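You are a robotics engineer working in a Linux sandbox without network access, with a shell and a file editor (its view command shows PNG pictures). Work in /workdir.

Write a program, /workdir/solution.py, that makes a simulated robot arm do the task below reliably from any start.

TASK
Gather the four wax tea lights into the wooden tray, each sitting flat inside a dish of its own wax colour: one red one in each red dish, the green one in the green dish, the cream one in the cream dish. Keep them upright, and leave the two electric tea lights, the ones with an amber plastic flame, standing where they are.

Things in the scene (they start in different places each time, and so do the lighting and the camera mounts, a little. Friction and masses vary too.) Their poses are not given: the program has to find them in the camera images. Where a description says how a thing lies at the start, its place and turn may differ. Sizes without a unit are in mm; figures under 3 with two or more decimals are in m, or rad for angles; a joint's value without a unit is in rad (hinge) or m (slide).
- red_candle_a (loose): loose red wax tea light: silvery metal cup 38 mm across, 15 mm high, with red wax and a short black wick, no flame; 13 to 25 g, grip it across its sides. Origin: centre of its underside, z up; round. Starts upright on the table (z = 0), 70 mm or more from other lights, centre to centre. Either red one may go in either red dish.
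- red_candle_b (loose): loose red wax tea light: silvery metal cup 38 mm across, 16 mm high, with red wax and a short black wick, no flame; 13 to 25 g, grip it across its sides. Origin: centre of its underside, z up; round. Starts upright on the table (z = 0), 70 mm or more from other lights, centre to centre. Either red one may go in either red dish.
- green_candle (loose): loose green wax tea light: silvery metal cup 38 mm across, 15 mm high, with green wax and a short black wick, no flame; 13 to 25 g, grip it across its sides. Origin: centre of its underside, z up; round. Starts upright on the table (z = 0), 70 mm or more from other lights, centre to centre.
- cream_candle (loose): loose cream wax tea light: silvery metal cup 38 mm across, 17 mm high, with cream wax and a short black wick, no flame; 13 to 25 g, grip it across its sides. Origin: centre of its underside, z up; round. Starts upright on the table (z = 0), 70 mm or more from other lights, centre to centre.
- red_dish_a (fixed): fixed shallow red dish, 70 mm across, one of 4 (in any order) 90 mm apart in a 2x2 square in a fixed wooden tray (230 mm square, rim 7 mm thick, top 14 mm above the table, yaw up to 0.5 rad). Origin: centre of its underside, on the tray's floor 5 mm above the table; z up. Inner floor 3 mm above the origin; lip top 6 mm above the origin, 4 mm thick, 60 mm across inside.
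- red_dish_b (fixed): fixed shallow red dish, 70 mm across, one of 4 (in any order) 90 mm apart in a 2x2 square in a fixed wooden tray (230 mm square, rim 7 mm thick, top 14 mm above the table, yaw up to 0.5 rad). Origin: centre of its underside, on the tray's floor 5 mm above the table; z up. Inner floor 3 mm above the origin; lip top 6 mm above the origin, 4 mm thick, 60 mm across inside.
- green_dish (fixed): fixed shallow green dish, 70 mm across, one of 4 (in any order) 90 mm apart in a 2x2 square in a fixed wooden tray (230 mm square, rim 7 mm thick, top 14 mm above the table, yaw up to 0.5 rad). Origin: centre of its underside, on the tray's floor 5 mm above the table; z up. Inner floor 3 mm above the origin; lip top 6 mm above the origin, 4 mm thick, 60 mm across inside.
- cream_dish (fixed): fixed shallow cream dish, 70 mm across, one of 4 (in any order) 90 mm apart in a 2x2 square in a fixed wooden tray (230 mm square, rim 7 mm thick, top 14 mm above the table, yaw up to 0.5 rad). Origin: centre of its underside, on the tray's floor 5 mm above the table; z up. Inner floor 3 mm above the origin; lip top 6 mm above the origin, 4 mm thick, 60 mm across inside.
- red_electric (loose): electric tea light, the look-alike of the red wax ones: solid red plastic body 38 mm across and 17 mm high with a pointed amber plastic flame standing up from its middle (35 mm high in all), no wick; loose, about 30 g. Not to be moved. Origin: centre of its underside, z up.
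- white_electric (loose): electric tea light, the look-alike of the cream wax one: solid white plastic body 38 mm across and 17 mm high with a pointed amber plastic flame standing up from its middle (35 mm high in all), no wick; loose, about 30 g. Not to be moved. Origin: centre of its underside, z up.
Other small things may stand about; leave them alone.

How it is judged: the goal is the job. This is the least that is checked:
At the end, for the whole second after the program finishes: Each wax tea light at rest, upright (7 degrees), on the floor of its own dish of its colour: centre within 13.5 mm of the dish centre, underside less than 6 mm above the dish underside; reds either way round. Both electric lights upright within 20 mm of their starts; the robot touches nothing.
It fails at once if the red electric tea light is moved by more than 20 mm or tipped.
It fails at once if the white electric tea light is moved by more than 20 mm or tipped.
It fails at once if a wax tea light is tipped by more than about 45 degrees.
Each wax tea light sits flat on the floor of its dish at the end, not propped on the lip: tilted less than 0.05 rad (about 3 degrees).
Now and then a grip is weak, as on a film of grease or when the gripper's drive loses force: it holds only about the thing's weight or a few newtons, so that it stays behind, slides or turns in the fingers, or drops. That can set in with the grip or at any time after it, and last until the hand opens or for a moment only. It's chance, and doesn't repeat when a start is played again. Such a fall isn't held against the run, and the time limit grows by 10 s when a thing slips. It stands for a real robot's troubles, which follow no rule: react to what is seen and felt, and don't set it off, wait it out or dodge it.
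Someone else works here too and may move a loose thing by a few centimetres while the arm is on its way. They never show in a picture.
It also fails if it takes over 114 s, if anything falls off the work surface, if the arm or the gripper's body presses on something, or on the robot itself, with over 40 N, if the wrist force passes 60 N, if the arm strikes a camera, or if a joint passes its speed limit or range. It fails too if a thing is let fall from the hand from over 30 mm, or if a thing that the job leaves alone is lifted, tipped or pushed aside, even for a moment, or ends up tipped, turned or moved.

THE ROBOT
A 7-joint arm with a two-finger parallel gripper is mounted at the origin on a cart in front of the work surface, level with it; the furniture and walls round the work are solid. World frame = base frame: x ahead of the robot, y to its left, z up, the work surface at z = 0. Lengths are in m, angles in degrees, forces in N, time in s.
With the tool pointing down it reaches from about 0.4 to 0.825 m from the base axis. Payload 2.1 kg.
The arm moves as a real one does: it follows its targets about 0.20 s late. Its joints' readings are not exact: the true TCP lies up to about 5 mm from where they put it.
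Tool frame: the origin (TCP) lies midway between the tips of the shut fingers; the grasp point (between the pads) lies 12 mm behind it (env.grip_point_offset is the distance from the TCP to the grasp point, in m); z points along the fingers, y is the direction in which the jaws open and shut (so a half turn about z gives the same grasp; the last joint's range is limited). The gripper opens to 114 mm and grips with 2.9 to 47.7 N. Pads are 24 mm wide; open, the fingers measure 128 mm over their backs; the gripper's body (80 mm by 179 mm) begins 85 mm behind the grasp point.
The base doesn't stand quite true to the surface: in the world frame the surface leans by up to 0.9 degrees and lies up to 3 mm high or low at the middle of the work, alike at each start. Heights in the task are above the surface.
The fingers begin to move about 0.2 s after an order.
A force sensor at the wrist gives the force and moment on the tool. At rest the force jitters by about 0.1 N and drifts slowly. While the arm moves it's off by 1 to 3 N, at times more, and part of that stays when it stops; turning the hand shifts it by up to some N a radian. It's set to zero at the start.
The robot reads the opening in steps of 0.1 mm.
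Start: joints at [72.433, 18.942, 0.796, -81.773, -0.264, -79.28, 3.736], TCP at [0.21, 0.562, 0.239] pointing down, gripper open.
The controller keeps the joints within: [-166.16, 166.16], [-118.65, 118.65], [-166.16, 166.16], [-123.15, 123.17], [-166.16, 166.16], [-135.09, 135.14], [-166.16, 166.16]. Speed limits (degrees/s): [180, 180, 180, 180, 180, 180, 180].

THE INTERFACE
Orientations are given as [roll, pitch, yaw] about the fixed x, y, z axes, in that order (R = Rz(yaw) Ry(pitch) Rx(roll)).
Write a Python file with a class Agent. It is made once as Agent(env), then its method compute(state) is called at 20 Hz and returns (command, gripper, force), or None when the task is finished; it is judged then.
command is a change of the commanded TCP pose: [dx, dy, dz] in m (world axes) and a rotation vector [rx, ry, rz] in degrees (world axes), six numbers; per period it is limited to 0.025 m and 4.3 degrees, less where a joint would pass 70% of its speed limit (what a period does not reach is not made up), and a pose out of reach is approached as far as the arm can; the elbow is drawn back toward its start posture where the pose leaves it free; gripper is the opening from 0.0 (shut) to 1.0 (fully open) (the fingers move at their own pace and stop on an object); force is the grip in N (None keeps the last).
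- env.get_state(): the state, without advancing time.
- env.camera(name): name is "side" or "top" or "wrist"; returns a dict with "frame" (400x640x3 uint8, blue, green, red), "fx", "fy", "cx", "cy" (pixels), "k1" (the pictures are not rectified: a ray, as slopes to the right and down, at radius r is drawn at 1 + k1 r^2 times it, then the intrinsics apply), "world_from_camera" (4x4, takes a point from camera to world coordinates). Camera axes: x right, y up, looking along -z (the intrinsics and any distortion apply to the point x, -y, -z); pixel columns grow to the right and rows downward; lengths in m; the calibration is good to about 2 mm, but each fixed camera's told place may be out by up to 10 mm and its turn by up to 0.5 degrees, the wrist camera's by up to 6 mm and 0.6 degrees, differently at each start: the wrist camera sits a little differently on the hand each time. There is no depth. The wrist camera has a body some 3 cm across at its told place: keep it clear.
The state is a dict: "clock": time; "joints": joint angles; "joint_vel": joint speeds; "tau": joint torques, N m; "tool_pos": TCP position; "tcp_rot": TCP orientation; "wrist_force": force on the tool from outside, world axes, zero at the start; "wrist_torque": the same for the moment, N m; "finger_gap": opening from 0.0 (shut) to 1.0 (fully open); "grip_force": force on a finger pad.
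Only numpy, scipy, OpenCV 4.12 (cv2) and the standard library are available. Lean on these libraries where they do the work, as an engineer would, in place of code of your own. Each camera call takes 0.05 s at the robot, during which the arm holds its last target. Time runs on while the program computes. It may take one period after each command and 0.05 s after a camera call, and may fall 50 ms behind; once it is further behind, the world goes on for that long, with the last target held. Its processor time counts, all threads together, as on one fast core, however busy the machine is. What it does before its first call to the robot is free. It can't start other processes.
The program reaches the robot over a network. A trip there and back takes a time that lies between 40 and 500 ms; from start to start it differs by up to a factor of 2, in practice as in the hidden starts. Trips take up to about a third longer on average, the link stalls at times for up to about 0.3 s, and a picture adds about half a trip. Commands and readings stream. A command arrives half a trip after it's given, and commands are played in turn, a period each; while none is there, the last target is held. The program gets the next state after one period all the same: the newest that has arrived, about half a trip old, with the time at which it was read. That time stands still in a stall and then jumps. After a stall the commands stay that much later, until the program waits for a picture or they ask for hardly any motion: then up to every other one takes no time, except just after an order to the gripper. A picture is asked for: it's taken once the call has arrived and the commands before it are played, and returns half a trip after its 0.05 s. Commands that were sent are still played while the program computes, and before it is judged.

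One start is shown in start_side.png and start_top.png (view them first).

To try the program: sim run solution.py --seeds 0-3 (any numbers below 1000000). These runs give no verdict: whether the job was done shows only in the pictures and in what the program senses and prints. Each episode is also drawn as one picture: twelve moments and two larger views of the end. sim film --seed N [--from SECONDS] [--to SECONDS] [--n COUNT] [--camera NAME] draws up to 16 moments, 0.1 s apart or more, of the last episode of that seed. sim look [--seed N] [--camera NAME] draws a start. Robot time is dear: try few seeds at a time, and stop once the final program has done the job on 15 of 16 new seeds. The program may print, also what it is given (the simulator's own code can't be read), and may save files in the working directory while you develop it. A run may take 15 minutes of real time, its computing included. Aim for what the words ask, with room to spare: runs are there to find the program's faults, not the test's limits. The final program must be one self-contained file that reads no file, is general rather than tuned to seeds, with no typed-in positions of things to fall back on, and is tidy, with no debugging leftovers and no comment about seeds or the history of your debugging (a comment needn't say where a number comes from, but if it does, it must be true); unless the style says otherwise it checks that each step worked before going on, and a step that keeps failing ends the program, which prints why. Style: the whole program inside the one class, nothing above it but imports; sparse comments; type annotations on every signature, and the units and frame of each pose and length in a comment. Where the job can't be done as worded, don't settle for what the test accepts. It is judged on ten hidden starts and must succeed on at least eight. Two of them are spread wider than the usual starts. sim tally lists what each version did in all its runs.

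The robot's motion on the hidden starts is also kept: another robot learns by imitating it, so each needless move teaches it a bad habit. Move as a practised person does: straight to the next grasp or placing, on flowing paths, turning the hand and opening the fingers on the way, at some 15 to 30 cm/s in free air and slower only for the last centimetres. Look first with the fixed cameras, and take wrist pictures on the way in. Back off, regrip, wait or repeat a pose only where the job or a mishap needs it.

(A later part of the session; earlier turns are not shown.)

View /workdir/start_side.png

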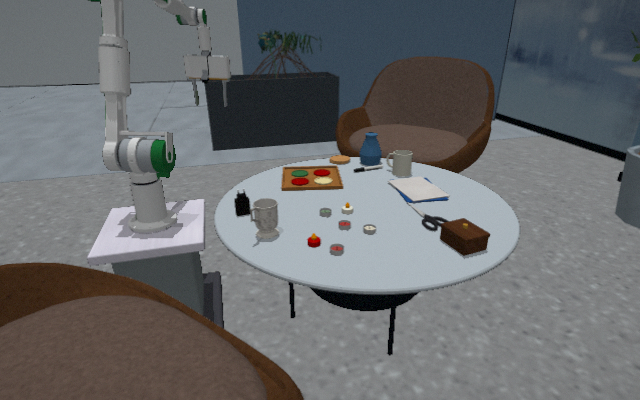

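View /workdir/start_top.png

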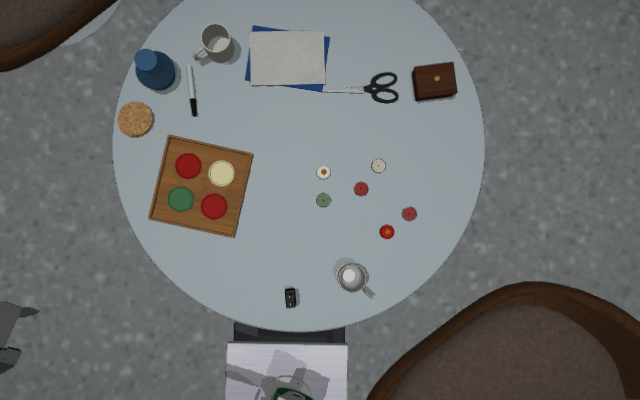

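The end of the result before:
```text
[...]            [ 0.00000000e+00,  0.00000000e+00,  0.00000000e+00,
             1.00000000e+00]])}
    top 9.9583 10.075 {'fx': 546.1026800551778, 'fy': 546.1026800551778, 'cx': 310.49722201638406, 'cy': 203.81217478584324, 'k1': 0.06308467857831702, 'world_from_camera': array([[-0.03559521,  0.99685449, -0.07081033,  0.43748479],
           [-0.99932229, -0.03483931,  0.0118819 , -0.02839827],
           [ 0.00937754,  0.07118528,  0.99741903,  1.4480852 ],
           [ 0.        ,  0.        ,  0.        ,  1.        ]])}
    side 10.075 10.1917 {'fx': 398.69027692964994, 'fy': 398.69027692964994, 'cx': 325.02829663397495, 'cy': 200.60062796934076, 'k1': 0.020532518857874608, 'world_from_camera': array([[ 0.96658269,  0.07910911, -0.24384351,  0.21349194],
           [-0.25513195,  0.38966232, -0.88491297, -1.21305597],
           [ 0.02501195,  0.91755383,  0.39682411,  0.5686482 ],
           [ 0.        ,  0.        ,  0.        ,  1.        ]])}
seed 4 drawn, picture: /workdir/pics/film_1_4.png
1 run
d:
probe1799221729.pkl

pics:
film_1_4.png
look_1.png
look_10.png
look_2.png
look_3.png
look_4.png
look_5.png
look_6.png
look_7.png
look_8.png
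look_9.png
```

```bash
cd /workdir; python3 -c "
import cv2,numpy as np,pickle,glob
from scipy.spatial.transform import Rotation as R
np.set_printoptions(precision=4,suppress=True,linewidth=200)
P,L=pickle.load(open(glob.glob('d/probe*')[0],'rb'))
w=[p for p in P if p[0]=='wrist']
im=[w[i][1]['frame'] for i in (1,3,4,6,9,10)]
cv2.imwrite('m.png',np.vstack([np.hstack(im[i:i+2]) for i in range(0,6,2)]))
cv2.imwrite('m2.png',cv2.resize(P[0][1]['frame'][120:330,150:450],None,fx=4,fy=4,interpolation=cv2.INTER_CUBIC))
for n,c,a,b in w:
  T=np.eye(4);T[:3,:3]=R.from_euler('xyz',b['tcp_rot'],degrees=True).as_matrix();T[:3,3]=b['tool_pos']
  X=np.linalg.inv(T)@c['world_from_camera'];print(a['clock'],b['clock'],X[:3,3],R.from_matrix(X[:3,:3]).as_euler('xyz',degrees=True))
p=L[0][0]['tool_pos'].copy()
for s,c in L:
  print(s['clock'],p,s['tool_pos'],s['wrist_force'],round(s['finger_gap'],3),round(s['grip_force'],2))
  if c: p=p+c[0][:3]
"
```

View /workdir/m.png

View /workdir/m2.png

View /workdir/pics/film_1_4.png

```text
0.2167 0.3333 [ 0.077   0.0226 -0.179 ] [165.1139  -0.0344  89.9376]
1.6417 1.7583 [ 0.0793 -0.0025 -0.182 ] [165.0732  -0.0277  87.7182]
2.9583 3.0667 [ 0.0752  0.018  -0.1797] [165.1052  -0.0001  89.4646]
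3.8167 3.9417 [ 0.0773  0.0225 -0.179 ] [165.1224  -0.0352  89.9343]
4.8333 5.1417 [ 0.0818 -0.0032 -0.179 ] [165.1159  -0.0473  88.4396]
5.9917 6.1083 [ 0.0767  0.0148 -0.179 ] [165.1117  -0.024   89.4606]
6.85 6.975 [ 0.0773  0.0225 -0.1791] [165.1172  -0.0326  89.9275]
7.2833 7.4 [ 0.0771  0.0226 -0.1892] [165.1787  -0.0358  89.9291]
7.6 7.7083 [ 0.0771  0.0227 -0.1857] [165.1798  -0.0163  89.9417]
8.4667 8.575 [ 0.0771  0.0225 -0.1786] [165.0767  -0.0396  89.9376]
9.8333 9.9583 [ 0.077   0.0226 -0.179 ] [165.1132  -0.0373  89.9392]
0.0 [0.2099 0.5635 0.2384] [0.2099 0.5635 0.2384] [0. 0. 0.] 1.0 0.0
0.3917 [0.2103 0.5631 0.2383] [0.2098 0.5636 0.2384] [-0.4537  0.0131 -0.0421] 1.0 0.0
0.4417 [0.2115 0.5618 0.238 ] [0.2098 0.5635 0.2384] [-0.1532  0.1716  0.0136] 1.0 0.0
0.4917 [0.2134 0.5597 0.2376] [0.2097 0.5636 0.2384] [-0.1902  0.3002 -0.0391] 1.0 0.0
0.5333 [0.2161 0.5569 0.237 ] [0.2098 0.5635 0.2385] [-0.1333  0.1086 -0.3271] 1.0 0.0
0.5917 [0.2194 0.5533 0.2362] [0.2099 0.5634 0.2389] [-0.5802  0.4129 -0.2192] 0.999 0.0
0.6417 [0.2234 0.5491 0.2353] [0.2104 0.5631 0.2396] [-0.1458  0.0784  0.3756] 0.967 0.0
0.6917 [0.228  0.5441 0.2342] [0.211  0.5619 0.2397] [-0.872   0.3687  0.5282] 0.917 0.0
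0.7333 [0.2332 0.5386 0.233 ] [0.2127 0.5599 0.2392] [-0.9288 -0.1196  0.1462] 0.871 0.0
0.7917 [0.239  0.5324 0.2317] [0.2168 0.5555 0.238 ] [-0.1046  0.3163  0.9441] 0.803 0.0
0.8333 [0.2453 0.5257 0.2302] [0.2203 0.5518 0.2371] [0.3687 0.698  0.3855] 0.755 0.0
0.8917 [0.252  0.5185 0.2287] [0.2257 0.5461 0.2357] [ 0.7795  1.2233 -0.0375] 0.685 0.0
0.9333 [0.2593 0.5107 0.227 ] [0.23   0.5415 0.2346] [-0.1926  1.3445 -0.6676] 0.639 0.0
0.9917 [0.2669 0.5026 0.2253] [0.2366 0.5345 0.233 ] [-0.8605 -1.0624 -1.1828] 0.612 0.0
1.0417 [0.275  0.494  0.2234] [0.2428 0.528  0.2315] [-0.4314  1.074  -0.0045] 0.604 0.0
1.0917 [0.2834 0.485  0.2215] [0.2494 0.521  0.23  ] [0.7125 1.6827 1.9756] 0.601 0.0
1.1333 [0.2921 0.4757 0.2195] [0.2552 0.5148 0.2286] [-0.0072  1.7333 -0.1293] 0.601 0.0
1.1917 [0.3011 0.466  0.2174] [0.2638 0.5056 0.2266] [-1.3961  1.1763 -0.4308] 0.6 0.0
1.2417 [0.3104 0.4561 0.2152] [0.2717 0.4974 0.2248] [ 0.5798 -0.1996  0.3255] 0.6 0.0
1.2917 [0.3199 0.4459 0.213 ] [0.2799 0.4887 0.2229] [ 0.1034  1.6798 -0.4941] 0.6 0.0
1.3333 [0.3296 0.4356 0.2108] [0.2869 0.4812 0.2213] [0.7831 0.3143 0.4933] 0.6 0.0
1.3917 [0.3395 0.425  0.2085] [0.2972 0.4703 0.2189] [ 0.4286  1.4554 -2.8809] 0.6 0.0
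1.4417 [0.3495 0.4143 0.2062] [0.3062 0.4606 0.2168] [ 2.5036  0.6314 -1.4784] 0.6 0.0
1.4917 [0.3596 0.4035 0.2039] [0.3156 0.4507 0.2146] [ 0.9209  0.612  -3.6906] 0.6 0.0
1.5333 [0.3697 0.3927 0.2016] [0.3235 0.4423 0.2128] [-0.6107 -1.2284 -1.3832] 0.6 0.0
1.5917 [0.3799 0.3818 0.1992] [0.3348 0.4302 0.2102] [-0.6446 -0.8982  0.1073] 0.6 0.0
1.6417 [0.3901 0.3709 0.1968] [0.3447 0.4197 0.2079] [-1.0349 -0.8221  0.8698] 0.6 0.0
1.8083 [0.4003 0.36   0.1945] [0.3781 0.3838 0.2017] [ 2.9044  0.9636 -0.6807] 0.6 0.0
1.8583 [0.4104 0.3492 0.1922] [0.3857 0.3735 0.2014] [2.7379 0.0687 0.9873] 0.6 0.0
1.9 [0.4204 0.3385 0.1899] [0.3891 0.3676 0.2008] [ 0.5386 -1.2927  0.9748] 0.6 0.0
1.95 [0.4303 0.328  0.1876] [0.3911 0.3665 0.199 ] [-0.1826 -1.3529  1.4867] 0.6 0.0
2.0083 [0.44   0.3176 0.1854] [0.396  0.3651 0.1964] [-2.9816  2.0822  1.3497] 0.6 0.0
2.0583 [0.4495 0.3074 0.1832] [0.4052 0.3572 0.1944] [0.8525 1.3822 1.9371] 0.6 0.0
2.1083 [0.4588 0.2975 0.181 ] [0.4143 0.3467 0.1923] [-0.8613  0.1643  1.3848] 0.6 0.0
2.1583 [0.4678 0.2878 0.1789] [0.4236 0.3365 0.1899] [-1.6876  0.2476  0.9678] 0.6 0.0
2.2083 [0.4765 0.2785 0.1769] [0.4327 0.3263 0.1871] [-1.3017  1.0751  1.6248] 0.6 0.0
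2.2583 [0.4849 0.2695 0.175 ] [0.4412 0.3155 0.184 ] [-0.3917 -0.6107 -1.0466] 0.6 0.0
2.3 [0.493  0.2609 0.1731] [0.4485 0.3067 0.1818] [-0.0737  1.382  -0.6488] 0.6 0.0
2.3583 [0.5006 0.2528 0.1714] [0.4593 0.2948 0.1792] [ 0.22   -1.2975 -0.7657] 0.6 0.0
2.4083 [0.5079 0.245  0.1697] [0.4689 0.2848 0.1772] [ 0.1068 -0.243  -1.3942] 0.6 0.0
2.4583 [0.5146 0.2378 0.1682] [0.4772 0.2757 0.1753] [ 0.3064 -0.4247  1.4665] 0.6 0.0
2.5083 [0.5209 0.2311 0.1667] [0.4853 0.2671 0.1733] [-0.5849 -1.1307 -0.0682] 0.6 0.0
2.5583 [0.5267 0.2249 0.1654] [0.4931 0.2587 0.1715] [-0.5484 -0.5938 -0.4319] 0.6 0.0
2.6083 [0.5319 0.2194 0.1642] [0.5006 0.2507 0.1698] [-0.4573 -0.7481  0.7987] 0.6 0.0
2.6583 [0.5365 0.2144 0.1631] [0.5075 0.2432 0.1682] [0.0863 0.1597 0.9796] 0.6 0.0
2.7083 [0.5405 0.2102 0.1622] [0.514  0.2362 0.1667] [ 0.31   -0.0945 -0.9208] 0.6 0.0
2.7583 [0.5438 0.2066 0.1614] [0.52   0.2296 0.1653] [-0.8154  0.137   1.1831] 0.6 0.0
2.8083 [0.5465 0.2038 0.1608] [0.5255 0.2236 0.164 ] [-1.0908 -0.052  -0.1675] 0.6 0.0
2.85 [0.5484 0.2017 0.1604] [0.5299 0.2188 0.1633] [ 0.1805  0.5616 -0.3547] 0.6 0.0
2.9 [0.5496 0.2004 0.1601] [0.5348 0.2134 0.1626] [0.069  1.1953 1.1598] 0.6 0.0
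2.9583 [0.55 0.2  0.16] [0.5397 0.2079 0.1619] [-0.374   2.127  -0.0596] 0.6 0.0
3.125 [0.55 0.2  0.16] [0.5475 0.2007 0.1605] [-0.1544  0.9775  0.3186] 0.6 0.0
3.1667 [0.55 0.2  0.16] [0.5484 0.2    0.1604] [0.1539 0.1235 0.5229] 0.6 0.0
3.225 [0.55 0.2  0.16] [0.5491 0.1995 0.1602] [ 0.2232  0.6161 -0.092 ] 0.6 0.0
3.275 [0.55 0.2  0.16] [0.5495 0.1993 0.1602] [0.1058 0.4224 0.0297] 0.6 0.0
3.325 [0.55 0.2  0.16] [0.5497 0.1992 0.16  ] [0.1309 0.2832 0.2455] 0.6 0.0
3.375 [0.55 0.2  0.16] [0.55   0.1992 0.1598] [0.1814 0.7425 0.2125] 0.6 0.0
3.425 [0.55 0.2  0.16] [0.5501 0.1992 0.1596] [ 0.3629  0.2333 -0.1392] 0.6 0.0
3.475 [0.55 0.2  0.16] [0.5504 0.1992 0.1593] [-0.0004  0.3466 -0.0811] 0.6 0.0
3.525 [0.55 0.2  0.16] [0.5506 0.1993 0.1591] [-0.2655  0.4512  0.0561] 0.6 0.0
3.575 [0.55 0.2  0.16] [0.5509 0.1993 0.1591] [0.0759 0.4932 0.1847] 0.6 0.0
3.625 [0.55 0.2  0.16] [0.5512 0.1994 0.1594] [-0.2631  0.7197 -0.0649] 0.6 0.0
3.675 [0.55 0.2  0.16] [0.5516 0.1994 0.1599] [-0.4411  0.4923 -0.2112] 0.6 0.0
3.725 [0.55 0.2  0.16] [0.5516 0.1994 0.1602] [0.0468 0.363  0.3926] 0.6 0.0
3.775 [0.55 0.2  0.16] [0.5514 0.1992 0.1603] [-0.2682  0.4993  0.1348] 0.6 0.0
3.8167 [0.55 0.2  0.16] [0.5513 0.1991 0.1603] [-0.2768  0.5213  0.0581] 0.6 0.0
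3.9667 [0.55   0.1992 0.16  ] [0.5507 0.1987 0.1603] [-0.2702  0.3253 -0.1919] 0.6 0.0
3.9667 [0.55   0.1967 0.16  ] [0.5507 0.1987 0.1603] [-0.2702  0.3253 -0.1919] 0.6 0.0
3.9667 [0.55   0.1927 0.16  ] [0.5507 0.1987 0.1603] [-0.2702  0.3253 -0.1919] 0.6 0.0
3.9667 [0.55   0.1873 0.16  ] [0.5507 0.1987 0.1603] [-0.2702  0.3253 -0.1919] 0.6 0.0
4.1833 [0.55   0.1806 0.16  ] [0.5504 0.1981 0.1602] [-0.2857  0.024   0.0266] 0.6 0.0
4.2333 [0.55   0.1727 0.16  ] [0.5504 0.1979 0.1602] [-0.0364  0.297  -0.1033] 0.6 0.0
4.2917 [0.55   0.1636 0.16  ] [0.5503 0.1978 0.1602] [-0.1176  0.4123 -0.3726] 0.6 0.0
4.3417 [0.55   0.1535 0.16  ] [0.5502 0.1974 0.1602] [-0.1162  0.4867 -0.3726] 0.6 0.0
4.3833 [0.55   0.1425 0.16  ] [0.55   0.1967 0.1601] [-0.2062  0.5101 -0.1661] 0.6 0.0
4.4417 [0.55   0.1306 0.16  ] [0.5495 0.1952 0.1601] [-0.3244  0.7423 -0.2365] 0.6 0.0
4.4917 [0.55  0.118 0.16 ] [0.5495 0.1914 0.16  ] [-0.6688  1.0692 -0.7691] 0.6 0.0
4.5333 [0.55   0.1048 0.16  ] [0.5496 0.1868 0.16  ] [ 0.5482  0.726  -0.6524] 0.6 0.0
4.5917 [0.55  0.091 0.16 ] [0.5496 0.1799 0.16  ] [-0.0404  1.585  -0.69  ] 0.6 0.0
4.6417 [0.55   0.0768 0.16  ] [0.5498 0.1721 0.16  ] [ 0.9871  0.2671 -0.7865] 0.6 0.0
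4.6833 [0.55   0.0622 0.16  ] [0.55   0.1644 0.16  ] [ 0.6384  0.006  -0.4095] 0.6 0.0
4.7417 [0.55   0.0474 0.16  ] [0.5504 0.1522 0.1601] [ 0.7647 -0.1158  0.2346] 0.6 0.0
4.7917 [0.55   0.0325 0.16  ] [0.5506 0.1409 0.1602] [-0.0431 -1.1539  2.3547] 0.6 0.0
4.8333 [0.55   0.0175 0.16  ] [0.5507 0.1311 0.1602] [1.2087 1.2515 2.1513] 0.6 0.0
5.1833 [0.55   0.0026 0.16  ] [0.5513 0.0349 0.1604] [ 0.5491 -0.1966 -1.0745] 0.6 0.0
5.2417 [ 0.55   -0.0122  0.16  ] [0.5503 0.0216 0.1609] [ 1.4588 -0.5448 -1.4575] 0.6 0.0
5.2917 [ 0.55   -0.0268  0.16  ] [0.5495 0.0153 0.161 ] [-0.3284 -0.6508  0.6738] 0.6 0.0
5.3417 [ 0.55  -0.041  0.16 ] [0.5492 0.014  0.1602] [-1.0842  1.7685 -0.8378] 0.6 0.0
5.3833 [ 0.55   -0.0548  0.16  ] [0.5497 0.0102 0.1603] [-1.4608  4.5408  0.3812] 0.6 0.0
5.4333 [ 0.55  -0.068  0.16 ] [ 0.551  -0.0019  0.1603] [-0.8367  0.7328 -2.1507] 0.6 0.0
5.4833 [ 0.55   -0.0806  0.16  ] [ 0.5504 -0.0153  0.1606] [ 0.5889 -0.7761 -1.1957] 0.6 0.0
5.5417 [ 0.55   -0.0925  0.16  ] [ 0.5494 -0.0308  0.1602] [-0.4459  0.3465 -2.2399] 0.6 0.0
5.5917 [ 0.55   -0.1035  0.16  ] [ 0.5493 -0.0441  0.1601] [1.0108 1.7879 0.4773] 0.6 0.0
5.6417 [ 0.55   -0.1136  0.16  ] [ 0.5495 -0.0574  0.1602] [0.4148 2.1884 0.4592] 0.6 0.0
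5.6917 [ 0.55   -0.1227  0.16  ] [ 0.5496 -0.0707  0.1602] [ 0.7185 -0.3398  1.2269] 0.6 0.0
5.7417 [ 0.55   -0.1306  0.16  ] [ 0.5494 -0.0839  0.1603] [ 1.6265 -1.3171  1.4862] 0.6 0.0
5.7833 [ 0.55   -0.1373  0.16  ] [ 0.5493 -0.0933  0.1603] [-0.4906 -0.6851  1.7515] 0.6 0.0
5.8333 [ 0.55   -0.1427  0.16  ] [ 0.5493 -0.1036  0.1603] [-0.7066 -1.0099  0.0626] 0.6 0.0
5.8833 [ 0.55   -0.1467  0.16  ] [ 0.5492 -0.1133  0.1603] [-1.3282 -0.8198 -0.367 ] 0.6 0.0
5.9333 [ 0.55   -0.1492  0.16  ] [ 0.549  -0.1221  0.1603] [-0.3857 -0.4775 -1.0227] 0.6 0.0
5.9917 [ 0.55 -0.15  0.16] [ 0.5487 -0.1315  0.1604] [-0.1556 -0.5585  0.3019] 0.6 0.0
6.1583 [ 0.55 -0.15  0.16] [ 0.5492 -0.1471  0.1605] [-0.1693 -0.1278 -0.9599] 0.6 0.0
6.2083 [ 0.55 -0.15  0.16] [ 0.5494 -0.1487  0.1604] [ 0.11    0.7849 -0.1134] 0.6 0.0
6.25 [ 0.55 -0.15  0.16] [ 0.5497 -0.1495  0.1603] [-0.3743  0.4154  0.0185] 0.6 0.0
6.3083 [ 0.55 -0.15  0.16] [ 0.5499 -0.1501  0.1602] [-0.2994  0.2425 -0.1098] 0.6 0.0
6.3583 [ 0.55 -0.15  0.16] [ 0.5501 -0.1504  0.1601] [-0.5972  0.3451  0.0516] 0.6 0.0
6.4083 [ 0.55 -0.15  0.16] [ 0.5502 -0.1505  0.1599] [ 0.0426  0.4008 -0.0231] 0.6 0.0
6.4583 [ 0.55 -0.15  0.16] [ 0.5504 -0.1507  0.1597] [-0.4047  0.2354 -0.1331] 0.6 0.0
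6.5083 [ 0.55 -0.15  0.16] [ 0.5506 -0.1508  0.1594] [-0.1822  0.6029 -0.2155] 0.6 0.0
6.5583 [ 0.55 -0.15  0.16] [ 0.5508 -0.151   0.1592] [-0.0898  0.5978  0.1361] 0.6 0.0
6.6083 [ 0.55 -0.15  0.16] [ 0.551  -0.1511  0.159 ] [-0.2334  0.4545 -0.0504] 0.6 0.0
6.65 [ 0.55 -0.15  0.16] [ 0.5513 -0.1512  0.1591] [-0.182   0.367   0.0924] 0.6 0.0
6.7 [ 0.55 -0.15  0.16] [ 0.5515 -0.1513  0.1595] [-0.1266  0.3216 -0.1261] 0.6 0.0
6.75 [ 0.55 -0.15  0.16] [ 0.5518 -0.1515  0.16  ] [-0.3833  0.5131  0.1505] 0.6 0.0
6.8 [ 0.55 -0.15  0.16] [ 0.5517 -0.1515  0.1603] [-0.2542  0.7096 -0.1015] 0.6 0.0
6.85 [ 0.55 -0.15  0.16] [ 0.5514 -0.1515  0.1604] [-0.1547  0.6047 -0.0269] 0.6 0.0
7.0333 [ 0.55   -0.15    0.1583] [ 0.5506 -0.1515  0.1603] [-0.1282  0.3736 -0.0027] 0.6 0.0
7.0833 [ 0.55   -0.15    0.1538] [ 0.5505 -0.1515  0.1603] [-0.114   0.4102 -0.1179] 0.6 0.0
7.1333 [ 0.55  -0.15   0.147] [ 0.5505 -0.1516  0.1601] [-0.0136  0.2676  0.0365] 0.6 0.0
7.1833 [ 0.55   -0.15    0.1389] [ 0.5506 -0.1516  0.1593] [0.0841 0.1511 0.2503] 0.6 0.0
7.2333 [ 0.55 -0.15  0.13] [ 0.5507 -0.1516  0.1577] [-0.4045  0.0145  0.322 ] 0.6 0.0
7.2833 [ 0.55   -0.15    0.1211] [ 0.5509 -0.1516  0.155 ] [0.3705 0.4467 1.2703] 0.6 0.0
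7.45 [ 0.55  -0.15   0.113] [ 0.5502 -0.1515  0.1343] [-0.5325  0.7706 -0.4981] 0.6 0.0
7.4917 [ 0.55   -0.15    0.1062] [ 0.55   -0.1515  0.1302] [-0.7786  0.2844  0.4493] 0.6 0.0
7.55 [ 0.55   -0.15    0.1017] [ 0.5503 -0.1517  0.1257] [0.1328 0.3006 0.9981] 0.6 0.0
7.6 [ 0.55 -0.15  0.1 ] [ 0.5506 -0.1518  0.1212] [0.0192 0.9258 1.5872] 0.6 0.0
7.7583 [ 0.55 -0.15  0.1 ] [ 0.55   -0.1514  0.1065] [ 0.1829 -0.1356 -0.028 ] 0.6 0.0
7.8167 [ 0.55 -0.15  0.1 ] [ 0.55   -0.1514  0.1037] [ 0.0785  0.0951 -0.449 ] 0.6 0.0
7.8667 [ 0.55 -0.15  0.1 ] [ 0.5502 -0.1514  0.1024] [0.4733 0.5906 0.3616] 0.6 0.0
7.9167 [ 0.55 -0.15  0.1 ] [ 0.5503 -0.1513  0.1015] [ 0.1393  1.0668 -0.0097] 0.6 0.0
7.9583 [ 0.55 -0.15  0.1 ] [ 0.5503 -0.1513  0.1011] [-0.3161  0.9752  0.0843] 0.6 0.0
8.0167 [ 0.55 -0.15  0.1 ] [ 0.5504 -0.1514  0.1007] [-0.2655  0.5619  0.2702] 0.6 0.0
8.0583 [ 0.55 -0.15  0.1 ] [ 0.5503 -0.1514  0.1004] [0.0126 0.4375 0.0595] 0.6 0.0
8.1167 [ 0.55 -0.15  0.1 ] [ 0.5503 -0.1514  0.1   ] [-0.1567  0.4029 -0.1633] 0.6 0.0
8.1583 [ 0.55 -0.15  0.1 ] [ 0.5502 -0.1514  0.0997] [0.0183 0.0331 0.0648] 0.6 0.0
8.2167 [ 0.55 -0.15  0.1 ] [ 0.5501 -0.1514  0.0993] [-0.1517  0.4535  0.0656] 0.6 0.0
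8.2667 [ 0.55 -0.15  0.1 ] [ 0.5501 -0.1514  0.099 ] [-0.117   0.6434  0.1771] 0.6 0.0
8.3167 [ 0.55 -0.15  0.1 ] [ 0.55   -0.1514  0.0987] [0.0252 0.8032 0.0005] 0.6 0.0
8.3667 [ 0.55 -0.15  0.1 ] [ 0.5499 -0.1514  0.0984] [-0.2673  0.6419 -0.0401] 0.6 0.0
8.4083 [ 0.55 -0.15  0.1 ] [ 0.5499 -0.1514  0.0985] [-0.4316  0.5213  0.0063] 0.6 0.0
8.4667 [ 0.55 -0.15  0.1 ] [ 0.55   -0.1514  0.0986] [-0.4949  0.776   0.1077] 0.6 0.0
8.6333 [ 0.55 -0.15  0.1 ] [ 0.5501 -0.1515  0.0995] [-0.3088  0.266  -0.1966] 0.6 0.0
8.675 [ 0.55 -0.15  0.1 ] [ 0.5502 -0.1515  0.0997] [-0.1123  0.2702 -0.0064] 0.6 0.0
8.7333 [ 0.55 -0.15  0.1 ] [ 0.5502 -0.1515  0.0998] [-0.1104  0.3999 -0.063 ] 0.6 0.0
8.775 [ 0.55 -0.15  0.1 ] [ 0.5502 -0.1515  0.0999] [-0.0432  0.4195  0.0544] 0.6 0.0
8.8333 [ 0.55 -0.15  0.1 ] [ 0.5502 -0.1515  0.1   ] [-0.22    0.5023 -0.0274] 0.598 0.0
8.8833 [ 0.55 -0.15  0.1 ] [ 0.5502 -0.1515  0.1   ] [-0.1901  0.3793  0.0703] 0.567 0.0
8.9333 [ 0.55 -0.15  0.1 ] [ 0.5502 -0.1515  0.1001] [-0.1095  0.3839  0.0117] 0.517 0.0
8.9833 [ 0.55 -0.15  0.1 ] [ 0.5503 -0.1515  0.1001] [-0.1875  0.3023 -0.0719] 0.462 0.0
9.0333 [ 0.55 -0.15  0.1 ] [ 0.5503 -0.1515  0.1001] [-0.0988  0.3136  0.0411] 0.403 0.0
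9.0833 [ 0.55 -0.15  0.1 ] [ 0.5503 -0.1515  0.1001] [-0.157   0.3747  0.0786] 0.344 0.0
9.1333 [ 0.55 -0.15  0.1 ] [ 0.5503 -0.1515  0.1002] [-0.1098  0.2995  0.0611] 0.285 0.0
9.1833 [ 0.55 -0.15  0.1 ] [ 0.5502 -0.1515  0.1002] [-0.2298  0.3363  0.0183] 0.226 0.0
9.225 [ 0.55 -0.15  0.1 ] [ 0.5503 -0.1515  0.1001] [-0.0834  0.2039  0.1365] 0.176 0.0
9.2833 [ 0.55 -0.15  0.1 ] [ 0.5503 -0.1515  0.1001] [-0.1137  0.3379 -0.0951] 0.106 0.0
9.3333 [ 0.55 -0.15  0.1 ] [ 0.5503 -0.1515  0.1001] [-0.0836  0.3049  0.0326] 0.049 0.0
9.375 [ 0.55 -0.15  0.1 ] [ 0.5503 -0.1515  0.1002] [-0.1782  0.3482  0.0989] 0.02 0.0
9.4333 [ 0.55 -0.15  0.1 ] [ 0.5502 -0.1515  0.1001] [-0.2186  0.4158 -0.0746] 0.005 0.0
9.475 [ 0.55 -0.15  0.1 ] [ 0.5502 -0.1515  0.1002] [-0.1692  0.3006  0.048 ] 0.004 0.0
9.525 [ 0.55 -0.15  0.1 ] [ 0.5502 -0.1515  0.1001] [-0.127   0.2327  0.0464] 0.004 0.0
9.575 [ 0.55 -0.15  0.1 ] [ 0.5502 -0.1515  0.1001] [-0.1748  0.2495  0.0937] 0.004 0.0
9.6333 [ 0.55 -0.15  0.1 ] [ 0.5502 -0.1515  0.1001] [-0.1753  0.3916  0.0213] 0.004 0.0
9.675 [ 0.55 -0.15  0.1 ] [ 0.5503 -0.1515  0.1001] [-0.1703  0.3023  0.0161] 0.004 0.0
9.7333 [ 0.55 -0.15  0.1 ] [ 0.5503 -0.1515  0.1001] [-0.2136  0.2574  0.067 ] 0.004 0.0
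9.7833 [ 0.55 -0.15  0.1 ] [ 0.5503 -0.1515  0.1001] [-0.2032  0.2466  0.0364] 0.004 0.0
```

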